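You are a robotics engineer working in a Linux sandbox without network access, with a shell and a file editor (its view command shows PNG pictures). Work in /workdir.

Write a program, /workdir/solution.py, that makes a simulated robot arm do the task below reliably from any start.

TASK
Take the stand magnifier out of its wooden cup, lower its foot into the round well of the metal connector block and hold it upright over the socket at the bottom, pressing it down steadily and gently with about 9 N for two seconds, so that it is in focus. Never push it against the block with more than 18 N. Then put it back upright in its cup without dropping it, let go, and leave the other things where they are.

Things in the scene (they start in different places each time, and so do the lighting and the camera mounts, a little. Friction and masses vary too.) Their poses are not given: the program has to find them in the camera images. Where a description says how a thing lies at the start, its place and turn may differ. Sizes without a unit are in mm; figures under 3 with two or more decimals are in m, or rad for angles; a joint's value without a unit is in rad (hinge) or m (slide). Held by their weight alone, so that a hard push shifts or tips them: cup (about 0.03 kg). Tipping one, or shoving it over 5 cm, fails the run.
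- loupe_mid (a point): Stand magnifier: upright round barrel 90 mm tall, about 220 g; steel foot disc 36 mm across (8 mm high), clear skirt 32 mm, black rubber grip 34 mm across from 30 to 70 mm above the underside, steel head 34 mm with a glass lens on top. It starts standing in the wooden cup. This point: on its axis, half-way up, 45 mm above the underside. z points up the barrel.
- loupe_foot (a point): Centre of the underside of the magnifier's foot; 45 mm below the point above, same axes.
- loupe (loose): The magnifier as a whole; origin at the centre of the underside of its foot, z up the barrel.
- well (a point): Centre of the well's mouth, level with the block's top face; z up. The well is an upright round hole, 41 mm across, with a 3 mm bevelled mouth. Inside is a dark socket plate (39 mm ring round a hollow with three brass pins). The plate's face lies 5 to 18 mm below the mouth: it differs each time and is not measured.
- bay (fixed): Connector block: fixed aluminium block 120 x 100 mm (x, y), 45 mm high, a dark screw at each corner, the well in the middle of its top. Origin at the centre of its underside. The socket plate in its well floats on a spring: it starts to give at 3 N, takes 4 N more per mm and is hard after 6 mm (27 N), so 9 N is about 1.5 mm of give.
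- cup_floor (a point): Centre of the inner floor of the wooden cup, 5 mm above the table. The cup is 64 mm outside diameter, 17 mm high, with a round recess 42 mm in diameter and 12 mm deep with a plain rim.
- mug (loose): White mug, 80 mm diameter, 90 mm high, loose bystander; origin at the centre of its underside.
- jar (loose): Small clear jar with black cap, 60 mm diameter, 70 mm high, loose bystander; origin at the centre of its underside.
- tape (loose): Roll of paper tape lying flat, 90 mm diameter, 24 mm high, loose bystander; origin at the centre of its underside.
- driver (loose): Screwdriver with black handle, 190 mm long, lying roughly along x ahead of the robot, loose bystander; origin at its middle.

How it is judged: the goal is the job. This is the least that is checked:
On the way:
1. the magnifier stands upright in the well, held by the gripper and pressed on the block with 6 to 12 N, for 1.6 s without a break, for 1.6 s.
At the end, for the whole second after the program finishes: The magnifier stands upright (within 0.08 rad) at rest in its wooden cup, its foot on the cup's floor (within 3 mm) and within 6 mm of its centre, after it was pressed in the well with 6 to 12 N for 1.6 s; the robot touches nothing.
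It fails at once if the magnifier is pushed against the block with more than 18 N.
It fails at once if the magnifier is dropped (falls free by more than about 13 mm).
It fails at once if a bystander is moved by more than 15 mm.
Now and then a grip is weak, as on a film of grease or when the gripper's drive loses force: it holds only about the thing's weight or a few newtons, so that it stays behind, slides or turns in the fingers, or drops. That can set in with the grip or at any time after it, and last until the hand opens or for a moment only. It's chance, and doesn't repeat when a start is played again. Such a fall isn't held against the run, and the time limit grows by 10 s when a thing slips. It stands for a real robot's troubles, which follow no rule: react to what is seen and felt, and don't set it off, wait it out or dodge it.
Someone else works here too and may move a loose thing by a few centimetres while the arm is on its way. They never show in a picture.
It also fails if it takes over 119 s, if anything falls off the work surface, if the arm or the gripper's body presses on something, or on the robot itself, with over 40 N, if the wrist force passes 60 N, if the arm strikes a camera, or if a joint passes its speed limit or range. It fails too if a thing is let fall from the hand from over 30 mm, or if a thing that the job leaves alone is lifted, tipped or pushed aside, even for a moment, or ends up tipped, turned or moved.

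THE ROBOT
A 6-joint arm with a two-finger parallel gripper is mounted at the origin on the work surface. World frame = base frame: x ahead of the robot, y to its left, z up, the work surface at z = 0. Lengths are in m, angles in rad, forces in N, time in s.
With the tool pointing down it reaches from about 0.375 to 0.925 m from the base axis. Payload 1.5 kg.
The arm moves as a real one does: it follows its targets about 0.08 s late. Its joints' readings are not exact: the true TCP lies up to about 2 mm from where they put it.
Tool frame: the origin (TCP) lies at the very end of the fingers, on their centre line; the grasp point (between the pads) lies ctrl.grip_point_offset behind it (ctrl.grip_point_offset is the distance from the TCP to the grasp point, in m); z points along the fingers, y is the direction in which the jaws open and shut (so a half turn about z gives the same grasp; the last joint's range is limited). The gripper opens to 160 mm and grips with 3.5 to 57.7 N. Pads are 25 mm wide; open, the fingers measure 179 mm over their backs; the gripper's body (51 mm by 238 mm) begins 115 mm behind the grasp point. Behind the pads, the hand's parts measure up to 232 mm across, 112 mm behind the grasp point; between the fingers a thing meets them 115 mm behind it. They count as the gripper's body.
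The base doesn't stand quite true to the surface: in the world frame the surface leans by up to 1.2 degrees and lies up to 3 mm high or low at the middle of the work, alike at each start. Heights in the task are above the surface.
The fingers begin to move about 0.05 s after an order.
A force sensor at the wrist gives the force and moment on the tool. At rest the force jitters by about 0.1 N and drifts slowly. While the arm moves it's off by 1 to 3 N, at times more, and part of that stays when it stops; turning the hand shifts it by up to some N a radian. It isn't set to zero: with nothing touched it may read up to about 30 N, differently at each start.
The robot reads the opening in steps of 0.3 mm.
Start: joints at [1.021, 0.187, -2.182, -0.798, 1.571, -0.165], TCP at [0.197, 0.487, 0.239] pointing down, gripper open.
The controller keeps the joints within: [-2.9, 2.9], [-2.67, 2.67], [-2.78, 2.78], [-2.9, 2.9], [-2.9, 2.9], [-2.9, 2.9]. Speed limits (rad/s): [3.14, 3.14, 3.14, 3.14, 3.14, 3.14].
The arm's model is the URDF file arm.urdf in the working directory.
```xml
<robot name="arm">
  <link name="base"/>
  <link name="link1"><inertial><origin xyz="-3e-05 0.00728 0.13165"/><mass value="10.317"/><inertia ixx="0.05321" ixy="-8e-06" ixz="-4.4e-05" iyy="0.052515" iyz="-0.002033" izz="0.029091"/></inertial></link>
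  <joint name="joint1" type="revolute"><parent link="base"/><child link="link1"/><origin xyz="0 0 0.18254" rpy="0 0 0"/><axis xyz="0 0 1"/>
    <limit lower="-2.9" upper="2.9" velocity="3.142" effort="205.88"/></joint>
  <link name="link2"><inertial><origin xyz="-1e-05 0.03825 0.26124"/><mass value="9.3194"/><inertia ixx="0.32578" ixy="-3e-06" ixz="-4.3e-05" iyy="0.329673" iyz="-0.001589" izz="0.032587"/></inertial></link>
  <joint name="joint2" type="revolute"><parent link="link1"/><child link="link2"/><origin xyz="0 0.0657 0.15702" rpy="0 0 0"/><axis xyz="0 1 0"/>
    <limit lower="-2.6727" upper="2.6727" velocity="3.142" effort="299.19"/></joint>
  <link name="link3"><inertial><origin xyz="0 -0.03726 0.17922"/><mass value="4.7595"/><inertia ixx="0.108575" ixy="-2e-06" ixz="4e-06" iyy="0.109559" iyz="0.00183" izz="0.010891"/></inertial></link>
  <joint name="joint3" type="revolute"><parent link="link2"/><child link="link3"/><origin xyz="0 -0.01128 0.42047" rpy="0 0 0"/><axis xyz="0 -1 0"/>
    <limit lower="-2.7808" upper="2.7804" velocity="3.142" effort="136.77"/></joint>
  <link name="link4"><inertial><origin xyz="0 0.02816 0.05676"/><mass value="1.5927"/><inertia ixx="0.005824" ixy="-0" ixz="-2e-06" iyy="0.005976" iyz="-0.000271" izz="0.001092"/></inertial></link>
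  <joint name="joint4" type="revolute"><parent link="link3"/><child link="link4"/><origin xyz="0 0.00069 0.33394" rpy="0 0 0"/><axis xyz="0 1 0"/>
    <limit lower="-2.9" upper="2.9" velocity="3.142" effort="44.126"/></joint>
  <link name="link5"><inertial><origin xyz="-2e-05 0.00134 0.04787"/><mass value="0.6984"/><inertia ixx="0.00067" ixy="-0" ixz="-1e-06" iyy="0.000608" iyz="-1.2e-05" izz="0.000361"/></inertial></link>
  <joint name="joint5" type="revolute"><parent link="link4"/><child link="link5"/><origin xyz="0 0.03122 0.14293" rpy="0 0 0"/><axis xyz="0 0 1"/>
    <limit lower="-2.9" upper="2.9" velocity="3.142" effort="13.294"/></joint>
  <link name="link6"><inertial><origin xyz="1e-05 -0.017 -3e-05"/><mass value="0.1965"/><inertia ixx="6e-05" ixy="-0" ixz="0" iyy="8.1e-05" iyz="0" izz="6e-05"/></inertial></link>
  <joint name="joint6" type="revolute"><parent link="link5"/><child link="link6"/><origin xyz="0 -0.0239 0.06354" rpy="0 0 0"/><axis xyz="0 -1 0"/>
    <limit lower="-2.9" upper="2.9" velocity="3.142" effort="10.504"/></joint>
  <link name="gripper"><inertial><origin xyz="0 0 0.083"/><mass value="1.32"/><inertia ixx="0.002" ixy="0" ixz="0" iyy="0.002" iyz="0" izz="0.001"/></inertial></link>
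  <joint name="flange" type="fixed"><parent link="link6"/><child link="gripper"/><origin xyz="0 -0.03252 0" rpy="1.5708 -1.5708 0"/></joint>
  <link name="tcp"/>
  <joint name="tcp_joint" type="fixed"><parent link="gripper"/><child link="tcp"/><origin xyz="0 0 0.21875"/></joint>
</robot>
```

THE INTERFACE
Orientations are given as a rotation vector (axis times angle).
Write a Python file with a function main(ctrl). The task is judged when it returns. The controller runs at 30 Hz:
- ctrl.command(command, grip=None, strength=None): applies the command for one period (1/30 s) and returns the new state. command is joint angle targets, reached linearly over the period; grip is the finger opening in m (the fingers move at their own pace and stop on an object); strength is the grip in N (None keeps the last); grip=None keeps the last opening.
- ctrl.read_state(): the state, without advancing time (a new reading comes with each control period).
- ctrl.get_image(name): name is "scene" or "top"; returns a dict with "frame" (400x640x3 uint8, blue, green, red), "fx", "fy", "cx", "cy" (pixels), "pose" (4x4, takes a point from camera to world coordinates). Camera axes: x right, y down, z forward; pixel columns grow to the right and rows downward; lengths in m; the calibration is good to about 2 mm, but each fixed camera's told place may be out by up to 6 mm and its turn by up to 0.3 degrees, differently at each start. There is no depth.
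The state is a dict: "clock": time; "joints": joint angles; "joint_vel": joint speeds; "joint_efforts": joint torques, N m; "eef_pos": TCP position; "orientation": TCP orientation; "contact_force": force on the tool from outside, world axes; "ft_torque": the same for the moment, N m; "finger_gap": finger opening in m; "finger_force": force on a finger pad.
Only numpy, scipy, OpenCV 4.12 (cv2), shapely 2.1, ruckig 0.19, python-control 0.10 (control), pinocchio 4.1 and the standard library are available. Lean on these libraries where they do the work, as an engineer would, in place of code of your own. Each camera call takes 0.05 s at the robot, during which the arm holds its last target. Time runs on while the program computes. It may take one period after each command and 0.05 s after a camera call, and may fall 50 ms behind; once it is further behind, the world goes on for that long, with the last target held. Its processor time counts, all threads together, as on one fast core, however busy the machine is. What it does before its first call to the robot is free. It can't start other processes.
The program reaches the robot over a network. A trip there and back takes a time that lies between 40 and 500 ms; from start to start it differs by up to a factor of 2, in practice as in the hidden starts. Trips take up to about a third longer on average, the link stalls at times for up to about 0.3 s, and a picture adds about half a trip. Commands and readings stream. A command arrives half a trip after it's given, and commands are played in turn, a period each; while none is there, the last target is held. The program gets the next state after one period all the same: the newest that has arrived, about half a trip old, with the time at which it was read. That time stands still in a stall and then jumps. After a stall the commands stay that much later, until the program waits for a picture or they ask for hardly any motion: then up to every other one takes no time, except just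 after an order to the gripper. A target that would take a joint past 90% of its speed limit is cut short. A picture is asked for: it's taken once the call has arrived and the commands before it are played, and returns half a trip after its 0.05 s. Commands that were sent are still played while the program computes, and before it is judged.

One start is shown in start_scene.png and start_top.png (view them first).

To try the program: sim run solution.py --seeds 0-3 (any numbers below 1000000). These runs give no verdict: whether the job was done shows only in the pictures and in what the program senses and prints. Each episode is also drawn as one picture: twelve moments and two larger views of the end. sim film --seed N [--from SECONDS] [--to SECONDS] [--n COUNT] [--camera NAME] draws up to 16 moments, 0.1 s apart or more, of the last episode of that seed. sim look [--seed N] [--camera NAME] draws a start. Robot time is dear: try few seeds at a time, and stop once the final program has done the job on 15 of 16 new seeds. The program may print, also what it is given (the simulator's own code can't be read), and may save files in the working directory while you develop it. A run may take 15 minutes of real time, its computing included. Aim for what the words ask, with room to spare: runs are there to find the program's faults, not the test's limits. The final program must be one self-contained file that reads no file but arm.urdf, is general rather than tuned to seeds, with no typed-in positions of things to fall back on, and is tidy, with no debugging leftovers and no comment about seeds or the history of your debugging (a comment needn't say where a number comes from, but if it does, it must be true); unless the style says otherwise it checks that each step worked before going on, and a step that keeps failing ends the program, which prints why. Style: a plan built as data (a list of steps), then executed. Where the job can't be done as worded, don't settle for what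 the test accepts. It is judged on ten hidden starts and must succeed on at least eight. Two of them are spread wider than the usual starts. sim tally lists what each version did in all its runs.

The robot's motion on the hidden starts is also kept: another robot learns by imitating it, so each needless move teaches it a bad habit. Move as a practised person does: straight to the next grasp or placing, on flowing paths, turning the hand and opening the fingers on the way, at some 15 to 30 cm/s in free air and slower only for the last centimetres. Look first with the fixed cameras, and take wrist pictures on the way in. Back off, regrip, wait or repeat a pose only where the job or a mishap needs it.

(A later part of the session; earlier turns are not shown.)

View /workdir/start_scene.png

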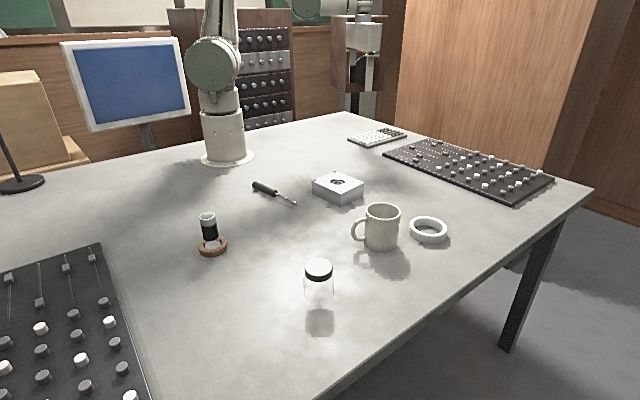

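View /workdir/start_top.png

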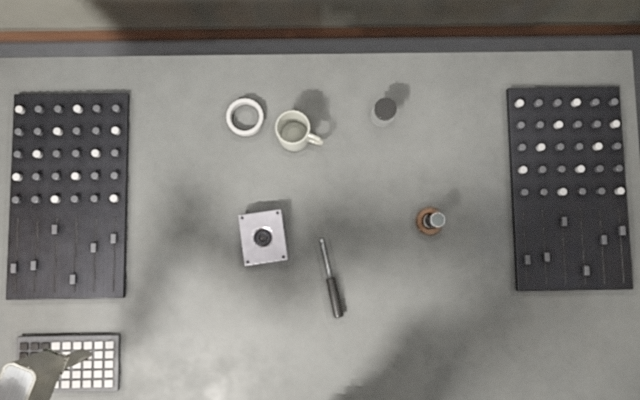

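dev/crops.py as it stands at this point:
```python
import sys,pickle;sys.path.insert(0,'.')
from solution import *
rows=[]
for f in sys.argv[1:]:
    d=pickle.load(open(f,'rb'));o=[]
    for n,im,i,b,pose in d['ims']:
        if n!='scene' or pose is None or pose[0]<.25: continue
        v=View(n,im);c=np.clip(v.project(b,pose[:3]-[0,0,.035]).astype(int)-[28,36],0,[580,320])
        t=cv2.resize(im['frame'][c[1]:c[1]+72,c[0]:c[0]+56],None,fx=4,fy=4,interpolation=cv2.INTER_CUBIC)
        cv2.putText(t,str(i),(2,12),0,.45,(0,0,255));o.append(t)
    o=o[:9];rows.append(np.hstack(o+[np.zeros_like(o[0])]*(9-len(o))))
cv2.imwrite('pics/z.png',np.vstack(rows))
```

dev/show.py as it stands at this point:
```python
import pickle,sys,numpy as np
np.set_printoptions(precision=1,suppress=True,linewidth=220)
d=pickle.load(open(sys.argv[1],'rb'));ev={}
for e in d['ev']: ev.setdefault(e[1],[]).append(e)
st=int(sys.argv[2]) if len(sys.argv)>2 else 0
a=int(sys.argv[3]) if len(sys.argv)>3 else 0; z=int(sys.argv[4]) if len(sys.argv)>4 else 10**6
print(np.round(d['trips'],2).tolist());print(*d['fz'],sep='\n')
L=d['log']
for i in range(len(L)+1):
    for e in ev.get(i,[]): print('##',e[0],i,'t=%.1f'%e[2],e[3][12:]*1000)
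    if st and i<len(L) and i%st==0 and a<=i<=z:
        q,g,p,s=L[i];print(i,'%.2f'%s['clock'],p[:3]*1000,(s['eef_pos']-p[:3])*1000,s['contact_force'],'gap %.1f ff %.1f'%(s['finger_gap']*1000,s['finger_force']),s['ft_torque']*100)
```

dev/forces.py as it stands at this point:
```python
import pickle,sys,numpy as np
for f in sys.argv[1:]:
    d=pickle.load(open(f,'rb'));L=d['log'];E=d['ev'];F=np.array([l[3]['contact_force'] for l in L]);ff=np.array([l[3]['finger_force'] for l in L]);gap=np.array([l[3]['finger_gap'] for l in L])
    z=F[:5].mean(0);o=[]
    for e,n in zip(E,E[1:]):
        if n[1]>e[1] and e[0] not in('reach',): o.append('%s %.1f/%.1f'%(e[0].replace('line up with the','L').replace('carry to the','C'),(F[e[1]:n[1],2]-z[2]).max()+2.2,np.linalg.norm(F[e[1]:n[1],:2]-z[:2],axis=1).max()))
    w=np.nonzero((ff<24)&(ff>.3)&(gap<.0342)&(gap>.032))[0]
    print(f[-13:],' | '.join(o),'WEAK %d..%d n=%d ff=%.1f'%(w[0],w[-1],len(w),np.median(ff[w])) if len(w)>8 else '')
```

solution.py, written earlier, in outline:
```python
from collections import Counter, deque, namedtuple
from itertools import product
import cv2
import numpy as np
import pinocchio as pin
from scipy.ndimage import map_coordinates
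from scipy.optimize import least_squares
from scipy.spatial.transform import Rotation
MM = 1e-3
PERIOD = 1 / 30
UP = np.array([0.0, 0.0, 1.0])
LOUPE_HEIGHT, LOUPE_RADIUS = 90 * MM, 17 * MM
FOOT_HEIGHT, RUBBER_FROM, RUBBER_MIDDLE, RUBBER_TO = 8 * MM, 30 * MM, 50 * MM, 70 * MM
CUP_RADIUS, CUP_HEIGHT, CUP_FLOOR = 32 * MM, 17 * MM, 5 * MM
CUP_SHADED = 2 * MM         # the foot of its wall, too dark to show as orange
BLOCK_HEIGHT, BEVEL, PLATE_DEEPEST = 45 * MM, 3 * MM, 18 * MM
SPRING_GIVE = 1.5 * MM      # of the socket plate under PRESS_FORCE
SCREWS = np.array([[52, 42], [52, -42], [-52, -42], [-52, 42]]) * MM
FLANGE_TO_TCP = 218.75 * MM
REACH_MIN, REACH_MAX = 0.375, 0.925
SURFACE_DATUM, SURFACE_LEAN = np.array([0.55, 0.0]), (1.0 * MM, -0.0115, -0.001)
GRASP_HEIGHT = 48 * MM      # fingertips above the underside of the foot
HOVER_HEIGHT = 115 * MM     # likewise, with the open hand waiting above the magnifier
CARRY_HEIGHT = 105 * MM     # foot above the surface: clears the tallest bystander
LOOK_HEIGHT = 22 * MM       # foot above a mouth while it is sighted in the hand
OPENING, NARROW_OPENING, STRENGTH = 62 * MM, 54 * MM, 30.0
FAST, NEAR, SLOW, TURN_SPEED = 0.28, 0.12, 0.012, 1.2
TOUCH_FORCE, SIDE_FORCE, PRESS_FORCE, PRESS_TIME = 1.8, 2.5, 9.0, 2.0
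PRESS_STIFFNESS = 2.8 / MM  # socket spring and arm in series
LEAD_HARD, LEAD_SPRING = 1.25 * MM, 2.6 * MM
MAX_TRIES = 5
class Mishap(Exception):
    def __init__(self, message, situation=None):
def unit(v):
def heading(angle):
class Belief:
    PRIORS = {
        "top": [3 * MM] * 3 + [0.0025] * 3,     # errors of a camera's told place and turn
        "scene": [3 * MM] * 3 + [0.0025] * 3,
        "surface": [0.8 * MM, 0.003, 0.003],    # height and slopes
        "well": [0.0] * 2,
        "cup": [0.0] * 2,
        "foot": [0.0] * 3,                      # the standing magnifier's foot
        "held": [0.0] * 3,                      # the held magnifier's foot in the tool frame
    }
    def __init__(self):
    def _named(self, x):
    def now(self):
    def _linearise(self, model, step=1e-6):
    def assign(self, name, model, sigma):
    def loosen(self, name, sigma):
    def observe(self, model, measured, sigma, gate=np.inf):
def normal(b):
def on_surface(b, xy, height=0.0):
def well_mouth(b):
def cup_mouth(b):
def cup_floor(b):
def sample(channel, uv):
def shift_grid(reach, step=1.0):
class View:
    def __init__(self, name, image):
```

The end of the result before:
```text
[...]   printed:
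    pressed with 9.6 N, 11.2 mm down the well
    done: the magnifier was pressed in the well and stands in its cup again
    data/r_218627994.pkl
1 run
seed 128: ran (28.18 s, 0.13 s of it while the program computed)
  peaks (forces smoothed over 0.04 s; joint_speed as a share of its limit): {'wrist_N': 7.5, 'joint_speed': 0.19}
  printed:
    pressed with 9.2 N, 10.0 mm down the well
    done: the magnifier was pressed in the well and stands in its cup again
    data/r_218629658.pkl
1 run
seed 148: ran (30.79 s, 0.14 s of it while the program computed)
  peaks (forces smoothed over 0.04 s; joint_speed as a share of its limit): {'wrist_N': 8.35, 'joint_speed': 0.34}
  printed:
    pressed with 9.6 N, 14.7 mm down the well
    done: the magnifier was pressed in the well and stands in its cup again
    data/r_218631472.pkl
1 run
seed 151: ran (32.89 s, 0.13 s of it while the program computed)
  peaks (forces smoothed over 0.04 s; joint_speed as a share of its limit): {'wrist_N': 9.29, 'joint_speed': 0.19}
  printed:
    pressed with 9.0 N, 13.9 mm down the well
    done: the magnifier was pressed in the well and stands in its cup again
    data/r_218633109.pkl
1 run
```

```bash
cd /workdir; cat > dev/dblk.py <<'E'
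import sys,pickle,glob;sys.path.insert(0,'.')
import solution as S
from solution import *
np.set_printoptions(precision=2,suppress=True,linewidth=200)
d=pickle.load(open(sorted(glob.glob('data/p_*'))[0],'rb'));im=d['top'][0];b=Belief().now
ol=S.least_squares
def ls(*a,**k):
    r=ol(*a,**k);print('   ',r.x,np.linalg.norm(r.fun.reshape(4,2),axis=1));return r
S.least_squares=ls
for k in (5,20,47,59,34):
    t=View('top',dict(im,frame=cv2.imread('pics/look_%d.png'%k)));print(k)
    try: find_block(t,b)
    except Mishap: pass
print('calibrated')
for f in sorted(glob.glob('data/r_*'))[::2]: find_block(View('top',pickle.load(open(f,'rb'))['ims'][0][1]),b)
E
python dev/dblk.py;python dev/crops.py data/r_{218627994,218629658,218631472,218633109}.pkl; for f in 218629658 218631472 218633109; do python dev/show.py data/r_$f.pkl | grep -v '##'; done; python dev/forces.py data/r_{218627994,218629658,218631472,218633109}.pkl
```

View /workdir/pics/z.png

```text
5
    [ 0.61 -0.1   0.04] [3.17 3.23 0.28 1.85]
20
    [0.54 0.25 0.37] [3.57 2.98 1.5  0.55]
    [0.23 0.57 1.74] [7.35 1.28 4.23 5.04]
47
    [0.54 0.22 0.12] [2.12 0.32 2.8  2.93]
    [0.71 0.08 1.63] [ 4.32  0.38  0.32 10.03]
    [0.24 0.67 2.83] [7.73 0.59 0.66 4.05]
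    [0.57 0.29 0.9 ] [0.83 1.26 7.34 5.17]
    [ 0.77 -0.1   2.2 ] [3.81 1.23 0.17 3.49]
    [0.75 0.02 0.1 ] [0.57 0.59 1.73 9.62]
59
    [0.43 0.26 0.08] [1.99 0.46 2.22 2.25]
    [0.35 0.22 2.04] [2.95 4.42 3.6  0.28]
    [0.35 0.04 2.77] [7.99 0.44 7.83 0.09]
    [0.23 0.73 2.69] [5.06 0.2  1.17 1.82]
34
    [ 0.63 -0.17  3.03] [1.01 0.89 0.87 0.92]
calibrated
    [0.51 0.19 2.81] [0.41 0.26 0.4  0.12]
    [ 0.53 -0.15  0.07] [0.02 0.07 0.06 0.08]
    [ 0.45 -0.06  2.92] [0.28 0.13 0.49 0.47]
    [0.63 0.14 3.04] [0.21 0.04 0.17 0.18]
    [ 0.45 -0.06  2.92] [0.28 0.13 0.49 0.47]
    [0.53 0.13 2.86] [0.24 0.23 0.13 0.3 ]
    [ 0.45 -0.06  2.92] [0.28 0.13 0.49 0.47]
    [0.53 0.13 2.86] [0.24 0.23 0.13 0.3 ]
    [0.4  0.29 2.76] [0.12 0.1  0.02 0.07]
    [ 0.44 -0.23  2.95] [0.2  0.04 0.23 0.28]
    [0.52 0.19 3.04] [0.11 0.05 0.18 0.3 ]
    [ 0.64 -0.15  3.02] [0.17 0.25 0.14 0.02]
    [ 0.48 -0.03  0.37] [0.16 0.22 0.1  0.21]
    [ 0.4  -0.14  0.14] [0.23 0.46 0.27 0.36]
[0.32, 0.3, 0.32, 0.32, 0.32, 0.31, 0.31]
('survey', 'top', 'cup_mouth', [0.03, 0.03], True)
('survey', 'top', 'well_mouth', [-0.02, -0.21], True)
('survey', 'scene', 'well_mouth', [1.5, -0.14], True)
('survey', 'scene', '<lambda>', [-1.06, 0.13], True)
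('reach', 'scene', '<lambda>', [-0.08, 0.06], True)
('line up with the well', 'scene', 'middle', [0.3, -0.35], True)
('press', 'top', 'cup_mouth', [0.1, 0.15], True)
('line up with the cup', 'scene', 'middle', [0.25, -0.09], True)
('confirm', 'scene', '<lambda>', [0.46, 0.35], True)
[0.34, 0.34, 0.36, 0.48, 0.34, 0.34, 0.36]
('survey', 'top', 'cup_mouth', [0.04, 0.01], True)
('survey', 'top', 'well_mouth', [-0.03, -0.22], True)
('survey', 'scene', 'well_mouth', [-0.57, -0.62], True)
('survey', 'scene', '<lambda>', [0.07, 0.35], True)
('reach', 'scene', '<lambda>', [0.01, -0.02], True)
('line up with the well', 'scene', 'middle', [-1.74, -0.55], True)
('press', 'top', 'cup_mouth', [0.86, 0.9], True)
('line up with the cup', 'scene', 'middle', [-0.14, 0.12], True)
('line up with the cup', 'scene', 'cup_mouth', [-0.39, 0.4], True)
('confirm', 'scene', '<lambda>', [0.48, 0.22], True)
[0.43, 0.45, 0.44, 0.53, 0.43, 0.43, 0.44]
('survey', 'top', 'cup_mouth', [-0.02, 0.05], True)
('survey', 'top', 'well_mouth', [-0.02, -0.21], True)
('survey', 'scene', 'well_mouth', [0.17, 1.01], True)
('survey', 'scene', '<lambda>', [-0.69, -0.22], True)
('reach', 'scene', '<lambda>', [-0.03, 0.0], True)
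('line up with the well', 'scene', 'middle', [-0.16, 0.35], True)
('press', 'top', 'cup_mouth', [0.19, 0.26], True)
('line up with the cup', 'scene', 'middle', [0.54, -0.38], True)
('confirm', 'scene', '<lambda>', [0.5, 0.03], True)
218627994.pkl grasp 3.3/2.5 | C well 2.8/3.3 | L well 1.1/3.7 | insert 9.9/1.8 | press 9.9/1.6 | C cup 9.9/4.0 | L cup 0.9/2.4 | set down 8.4/1.8 | let go 12.5/2.0 | withdraw 7.8/2.1 
218629658.pkl grasp 3.2/1.7 | C well 2.6/2.8 | L well 0.9/2.3 | insert 9.7/1.6 | press 9.6/1.5 | C cup 9.5/3.2 | L cup 1.1/1.6 | set down 6.2/1.6 | let go 8.7/2.3 | withdraw 7.8/1.9 
218631472.pkl grasp 3.7/2.5 | C well 3.1/10.3 | L well 1.9/2.8 | insert 10.5/3.6 | press 10.6/3.7 | C cup 10.3/3.7 | L cup 1.4/1.7 | set down 6.0/2.1 | let go 8.2/2.5 | withdraw 8.1/2.5 
218633109.pkl grasp 3.7/1.9 | C well 8.0/3.9 | L well 0.7/1.2 | insert 9.1/1.8 | press 9.1/1.8 | C cup 9.1/4.2 | L cup 1.0/1.4 | set down 5.2/1.1 | let go 9.2/1.8 | withdraw 9.2/1.8
```

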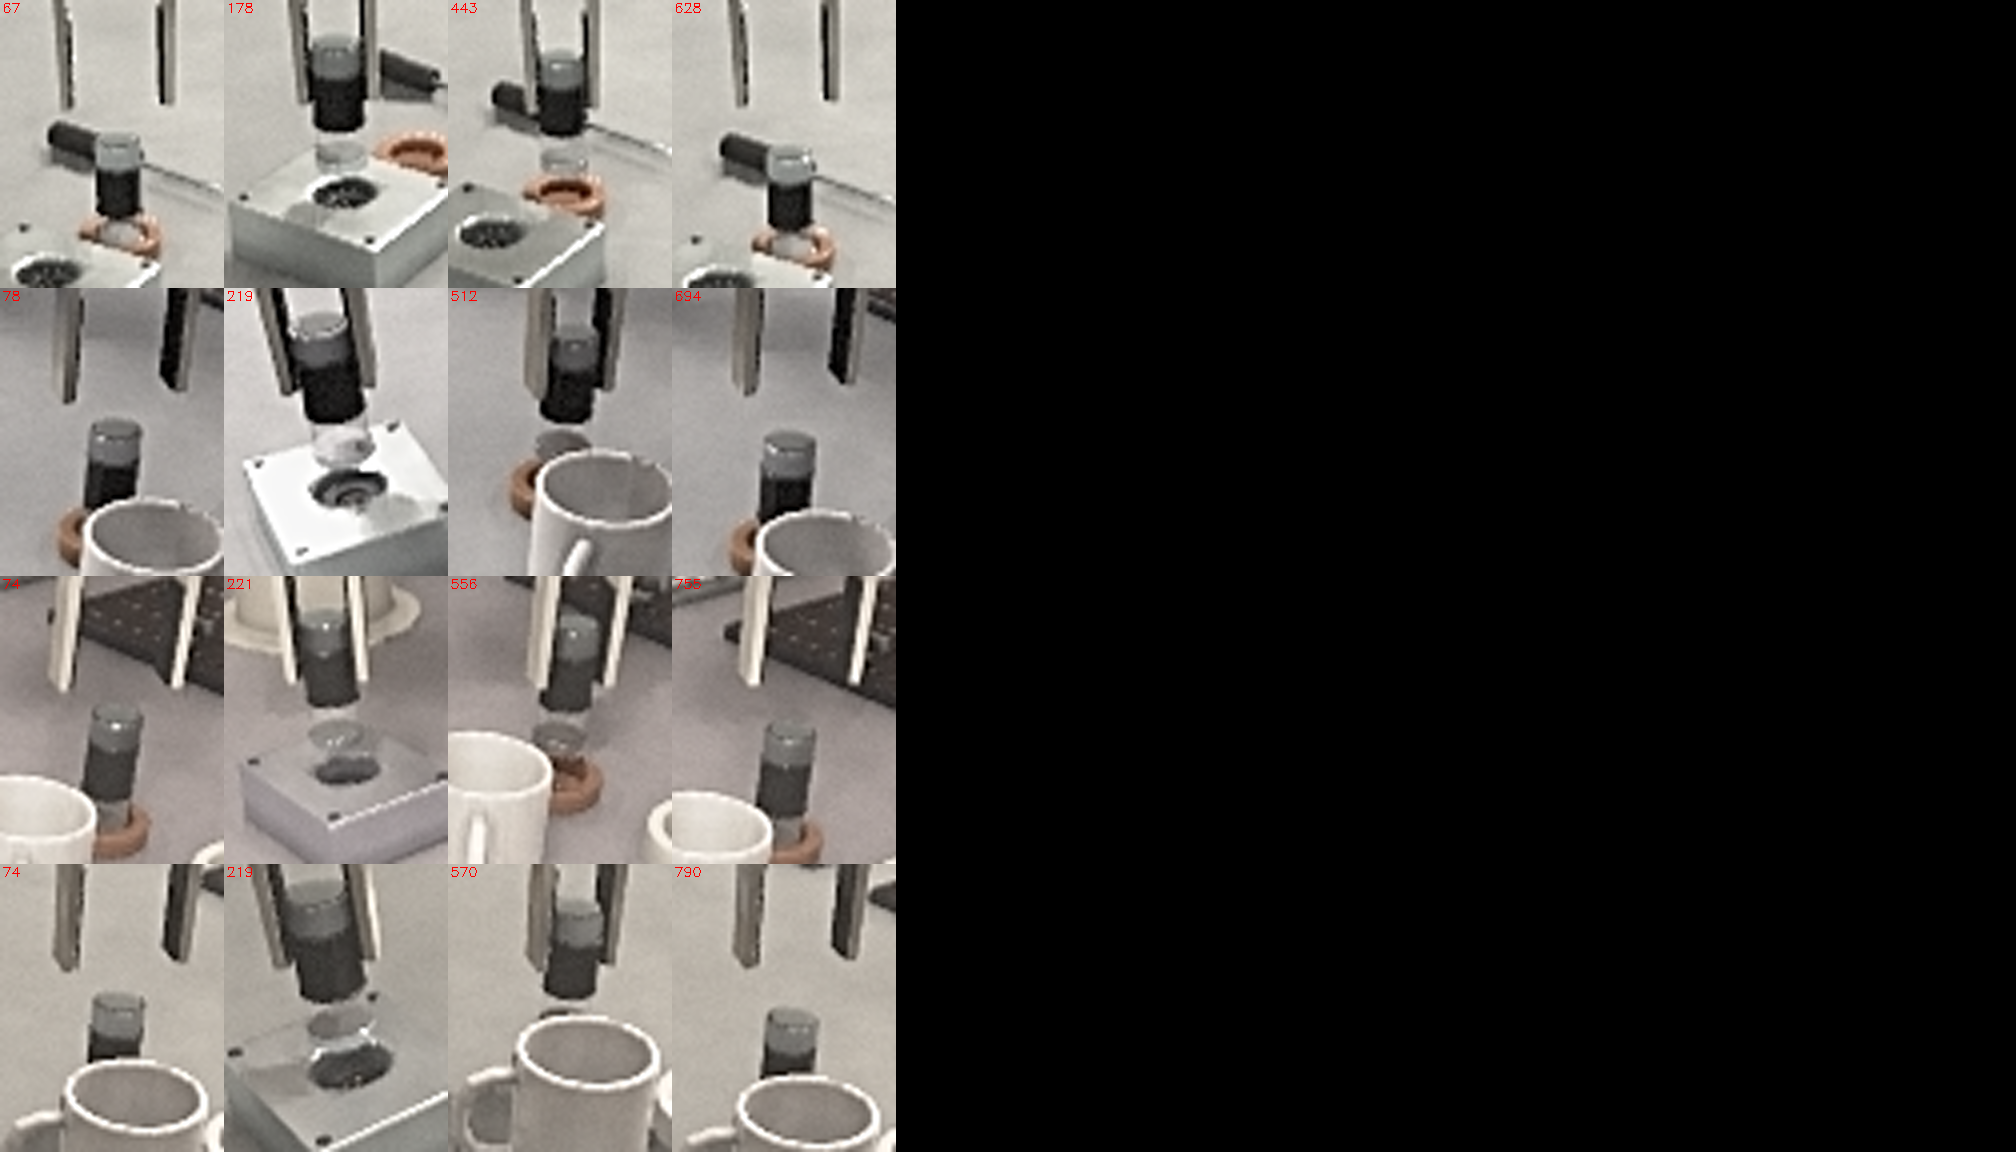

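```bash
cd /workdir; python dev/show.py data/r_218633109.pkl 2 140 200 | grep -v "^(" | cut -c1-120 | head -40; python dev/show.py data/r_218631472.pkl 2 150 215 | grep -v "^(" | cut -c1-120| head -40
```

```text
[0.43, 0.45, 0.44, 0.53, 0.43, 0.43, 0.44]
## survey 0 t=0.0 [  1.  -11.5  -1.    0.    0.    0.    0.    0.    0.    0.    0.    0.    0. ]
## reach 0 t=1.2 [   0.9  -11.3   -0.   533.9 -270.9  611.   132.4  610.9  132.3    5.2    0.     0.     0. ]
## grasp 74 t=4.5 [   0.9  -11.3   -0.   533.9 -270.9  611.   132.4  610.9  132.3    5.2    0.     0.     0. ]
## carry to the well 136 t=6.5 [   0.9  -11.3   -0.   533.9 -270.9  611.   132.4  611.2  132.4    5.4   -0.5    0.    48
140 6.71 [611.4 132.3  54.8] [ 0.1 -0.  -1.4] [-0.6 -2.9 -0.4] gap 33.1 ff 30.0 [-3.7  0.2 -4.3]
142 6.73 [611.4 132.3  57.6] [ 0.1 -0.  -4.2] [-0.6 -2.9 -0.3] gap 33.1 ff 30.0 [-4.   0.7 -5. ]
144 6.83 [611.5 132.3  62.6] [ 0.1 -0.  -9.2] [-0.6 -2.7 -0.2] gap 33.1 ff 30.0 [-3.8 -0.6 -4.5]
146 6.92 [611.5 132.3  70.4] [  0.1  -0.  -17. ] [-0.7 -2.8 -0.3] gap 33.1 ff 30.0 [-2.3  0.1 -4.5]
148 6.98 [611.6 132.3  81.2] [ -0.   -0.  -27.8] [-0.7 -2.9 -0.3] gap 33.1 ff 30.0 [-2.5  0.7 -4.6]
150 7.02 [611.8 132.3  94.7] [ -0.2   0.  -41.3] [-0.7 -2.8 -0.3] gap 33.1 ff 30.0 [-3.1  0.  -4.9]
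152 7.09 [612.  132.  110.1] [ -0.4   0.3 -56.7] [-0.7 -2.8 -0.2] gap 33.1 ff 30.0 [-0.9 -1.8 -4.2]
154 7.17 [612.  130.3 125.4] [ -0.4   2.  -72. ] [-0.3 -2.9 -0.7] gap 33.1 ff 30.0 [ -0.8 -12.   -5.2]
156 7.24 [611.3 125.4 138.2] [ -0.2   7.  -84.7] [-0.5 -2.3 -2.1] gap 33.1 ff 30.0 [  7.3 -10.5  -4.5]
158 7.31 [609.7 116.2 146.8] [  0.3  16.2 -93. ] [-1.  -2.2 -3.8] gap 33.1 ff 30.0 [ 7.   5.2 -4.4]
160 7.37 [607.2 102.7 151.4] [  2.5  29.6 -95.2] [-0.7 -2.2 -4.1] gap 33.1 ff 30.0 [ 6.7  4.2 -4.5]
162 7.38 [604.1  86.1 153.1] [  5.7  46.2 -95.8] [-0.8 -2.2 -4.6] gap 33.1 ff 30.0 [ 5.5  1.6 -5. ]
164 7.38 [600.6  68.  153.4] [  9.1  64.3 -96.1] [-0.8 -2.2 -4.6] gap 33.1 ff 30.0 [ 5.5  1.6 -5. ]
166 7.38 [597.1  49.7 153.4] [ 12.6  82.6 -96.1] [-0.8 -2.2 -4.6] gap 33.1 ff 30.0 [ 5.5  1.6 -5. ]
168 7.65 [593.6  31.3 153.4] [ 15.8 101.  -55. ] [-0.9 -3.3 -4.1] gap 33.1 ff 30.0 [ 7.2  4.1 -5.4]
170 7.70 [590.1  13.  153.5] [ 19.8 119.3 -42.7] [ 0.1 -2.4 -3.7] gap 33.1 ff 30.0 [10.2  1.7 -5.5]
172 7.78 [586.7  -5.3 153.5] [ 27.9 136.9 -22.6] [-0.5 -3.2  2.9] gap 33.1 ff 30.0 [-5.5  5.7 -6.3]
174 7.85 [583.2 -23.7 153.6] [ 33.5 155.1 -20. ] [ 1.6 -2.1  2.1] gap 33.1 ff 30.0 [  9.1 -33.7  -3.9]
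176 7.91 [579.7 -42.  153.6] [ 29.4 172.1 -26.3] [-0.5 -0.1 -8.1] gap 33.1 ff 30.0 [30.1 -1.2 -4.3]
178 7.97 [576.2 -60.3 153.6] [ 26.9 186.  -23.6] [-4.8 -0.8 -8.9] gap 33.1 ff 30.0 [19.1 50.  -5.4]
180 8.04 [572.7 -78.7 153.7] [ 35.  194.3  -7.9] [0.4 0.  0.3] gap 33.1 ff 30.0 [ 29.  -19.2  -4.4]
182 8.12 [569.2 -97.  153.7] [ 38.5 196.1   0.1] [ 0.9 -0.5  0.5] gap 33.1 ff 30.0 [ 19.1 -17.2  -3.8]
184 8.18 [ 565.7 -115.3  153.8] [ 37.4 198.8  -0.3] [-0.3 -1.7 -2.3] gap 33.1 ff 30.0 [ 9.8  0.4 -4.9]
186 8.23 [ 562.2 -133.6  153.8] [ 36.  200.8  -2. ] [-0.8 -2.3 -3.5] gap 33.1 ff 30.0 [ 6.9  5.7 -4.1]
188 8.31 [ 558.7 -152.   153.8] [ 34.9 198.1  -2.9] [-0.7 -2.2 -3.5] gap 33.1 ff 30.0 [ 4.8  2.6 -3.8]
190 8.38 [ 555.2 -170.3  153.9] [ 35.1 197.9  -2.8] [-0.7 -1.9 -3.6] gap 33.1 ff 30.0 [ 3.3  0.1 -4.5]
192 8.43 [ 551.7 -188.6  153.9] [ 35.7 200.2  -2.7] [-0.9 -2.2 -3.1] gap 33.1 ff 30.0 [ 5.  -0.9 -4.4]
194 8.52 [ 548.2 -207.   154. ] [ 34.9 195.6  -2.6] [-0.7 -2.  -3.4] gap 33.1 ff 30.0 [ 5.9 -0.5 -3.8]
196 8.57 [ 544.8 -225.   153.9] [ 35.3 197.7  -2.4] [-1.4 -1.9 -3.5] gap 33.1 ff 30.0 [ 6.6  0.9 -5.6]
198 8.62 [ 541.6 -241.7  152.9] [ 36.  200.7  -1.4] [-0.6 -1.7 -3.6] gap 33.1 ff 30.0 [ 5.8 -0.3 -4.5]
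200 8.72 [ 538.9 -255.2  150. ] [ 33.9 189.    1.6] [-0.7 -2.  -3.9] gap 33.1 ff 30.0 [ 5.3  0.4 -2.5]
## line up with the well 216 t=9.2 [   0.9  -11.3   -0.   533.9 -270.9  611.   132.4  611.2  132.4    5.4   -0.5    0.  
## insert 252 t=11.3 [   0.9  -11.4   -0.5  534.  -270.7  611.3  132.6  611.5  132.2    5.3   -0.1    0.    48.3]
## press 452 t=17.9 [   0.9  -11.4   -0.5  534.  -270.7  611.3  132.6  611.5  132.2    5.3   -0.1    0.    48.3]
## carry to the cup 484 t=19.7 [   0.9  -11.4   -0.6  534.1 -270.7  610.8  132.2  611.5  132.2    5.3   -0.1    0.    48
[0.34, 0.34, 0.36, 0.48, 0.34, 0.34, 0.36]
## survey 0 t=0.0 [  1.  -11.5  -1.    0.    0.    0.    0.    0.    0.    0.    0.    0.    0. ]
## reach 0 t=0.9 [   1.   -12.1   -1.8  397.1 -145.1  658.7  207.8  658.8  207.8    4.3    0.     0.     0. ]
## grasp 74 t=4.1 [   1.   -12.1   -1.7  397.2 -145.2  658.7  207.8  658.8  207.8    4.4    0.     0.     0. ]
## carry to the well 133 t=6.1 [   1.   -12.1   -1.7  397.2 -145.2  658.7  207.8  659.   208.2    4.4   -0.5    0.    48
150 6.67 [659.6 207.4 117.1] [ -1.1   0.4 -64.5] [-7.4 -1.9  9.1] gap 33.1 ff 30.0 [ 22.7 -37.6   6.8]
152 6.72 [658.1 205.  131.4] [  0.    2.8 -77.6] [-7.6 -1.9  8.8] gap 33.1 ff 30.0 [ 21.8 -37.5   5.8]
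154 6.79 [654.1 199.5 142.2] [  4.1   8.3 -84.3] [-7.4 -2.4  9. ] gap 33.1 ff 30.0 [ 22.5 -40.1   6.9]
156 6.88 [647.5 190.3 148.9] [ 10.7  17.4 -82.1] [-7.3 -1.9  8.4] gap 33.1 ff 30.0 [ 21.4 -40.3   6.4]
158 6.93 [638.4 178.1 151.9] [ 19.5  29.6 -76.3] [-7.2 -2.2  8.6] gap 33.1 ff 30.0 [ 21.7 -36.6   6.6]
160 7.00 [628.  164.  152.8] [ 30.   43.7 -64.1] [-7.  -2.1  9.3] gap 33.1 ff 30.0 [ 22.  -37.8   7.2]
162 7.08 [617.2 149.3 153. ] [ 41.5  58.5 -46.5] [-6.7 -1.9  9.1] gap 33.1 ff 30.0 [ 21.3 -40.3   5.7]
164 7.14 [606.3 134.6 153.1] [ 52.8  73.2 -29.6] [-6.4 -1.4 10.1] gap 33.1 ff 30.0 [ 29.3 -43.3   7. ]
166 7.21 [595.4 119.9 153.3] [ 63.2  85.8 -14. ] [-5.9  0.2 10.8] gap 33.1 ff 30.0 [ 37.7 -45.5   7.6]
168 7.27 [584.5 105.1 153.4] [71.7 95.4 -3.5] [-5.3 -0.8 11.6] gap 33.1 ff 30.0 [ 34.8 -50.5   6.6]
170 7.33 [573.6  90.4 153.6] [ 75.5 100.3   2.5] [-5.4 -0.5 11.9] gap 33.1 ff 30.0 [ 35.4 -49.2   7. ]
172 7.40 [562.7  75.7 153.8] [ 75.6 101.8   3.4] [-5.7 -1.3  9.5] gap 33.1 ff 30.0 [ 29.4 -39.7   6.4]
174 7.47 [551.8  61.  153.9] [ 74.7 101.5   2.4] [-7.7 -1.9  9.7] gap 33.1 ff 30.0 [ 20.8 -37.2   6.3]
176 7.53 [540.9  46.3 154.1] [ 73.9 101.1   1.6] [-8.2 -2.4  9.4] gap 33.1 ff 30.0 [ 19.6 -34.6   6.3]
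178 7.61 [530.   31.5 154.2] [72.5 99.   1.5] [-7.5 -2.  10.2] gap 33.1 ff 30.0 [ 20.6 -36.4   6.7]
180 7.67 [519.2  16.8 154.4] [72.9 98.9  1.7] [-7.  -1.8 10. ] gap 33.1 ff 30.0 [ 20.3 -37.    7.7]
182 7.73 [508.3   2.1 154.5] [ 74.5 100.7   1.9] [-6.4 -1.4  9.3] gap 33.1 ff 30.0 [ 20.7 -36.1   6.8]
184 7.80 [497.4 -12.6 154.7] [ 74.6 100.6   2. ] [-6.2 -2.1  9.1] gap 33.1 ff 30.0 [ 20.6 -37.    6.7]
186 7.88 [486.5 -27.3 154.9] [73.4 98.7  2.2] [-6.6 -2.4  9.5] gap 33.1 ff 30.0 [ 22.1 -37.8   6.6]
188 7.93 [475.6 -42.1 155. ] [ 74.9 100.5   2.2] [-7.3 -2.5  9.8] gap 33.1 ff 30.0 [ 22.  -37.2   6.1]
190 8.00 [464.7 -56.8 155.2] [ 75.  100.5   2.3] [-7.9 -1.8  9.6] gap 33.1 ff 30.0 [ 21.3 -36.5   7. ]
192 8.07 [453.8 -71.5 155.3] [73.9 98.5  2.5] [-7.7 -1.7  9. ] gap 33.1 ff 30.0 [ 20.5 -37.1   6.8]
194 8.12 [442.9 -86.2 155.5] [ 76.7 102.2   2.5] [-7.8 -2.3  9.6] gap 33.1 ff 30.0 [ 20.8 -36.4   7.4]
196 8.19 [ 432.1 -100.9  155.6] [ 76.8 102.    2.6] [-8.  -1.9 10.1] gap 33.1 ff 30.0 [ 21.1 -36.7   7.2]
198 8.23 [ 421.6 -115.   155.3] [ 80.5 106.9   3. ] [-8.  -2.4 10.1] gap 33.1 ff 30.0 [ 22.5 -36.4   7.5]
200 8.23 [ 412.5 -127.3  153.6] [ 89.6 119.1   4.7] [-8.  -2.4 10.1] gap 33.1 ff 30.0 [ 22.5 -36.4   7.5]
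202 8.23 [ 405.6 -136.5  149.6] [ 96.6 128.3   8.7] [-8.  -2.4 10.1] gap 33.1 ff 30.0 [ 22.5 -36.4   7.5]
204 8.23 [ 401.2 -142.1  143.1] [100.9 133.9  15.2] [-8.  -2.4 10.1] gap 33.1 ff 30.0 [ 22.5 -36.4   7.5]
206 8.52 [ 399.2 -144.6  135.1] [57.4 73.7 23.9] [-11.1  -8.4  10.7] gap 33.1 ff 30.0 [-43.    3.4   6.7]
208 8.58 [ 398.4 -145.2  127.6] [55.5 72.5 30.8] [-7.8 -1.5  9.2] gap 33.1 ff 30.0 [ 32.1 -31.3   6.6]
210 8.68 [ 398.2 -145.3  122.2] [57.2 72.4 36.8] [-7.2 -3.2 10.5] gap 33.1 ff 30.0 [  8.9 -39.2   6.2]
212 8.74 [ 398.1 -145.3  119.3] [57.2 73.3 38.9] [-4.8  2.5  9.1] gap 33.1 ff 30.0 [ 63.5 -60.    7.6]
214 8.80 [ 398.1 -145.3  118.3] [52.1 65.3 39.8] [-3.9  2.2 10.4] gap 33.1 ff 30.0 [ 53.5 -66.7   8.3]
## line up with the well 217 t=8.9 [   1.   -12.1   -1.7  397.2 -145.2  658.7  207.8  659.   208.2    4.4   -0.5    0.  
## insert 253 t=10.8 [   1.1  -11.4   -0.6  399.7 -142.2  661.1  210.6  659.4  207.8    4.9   -0.     0.3   47.3]
```

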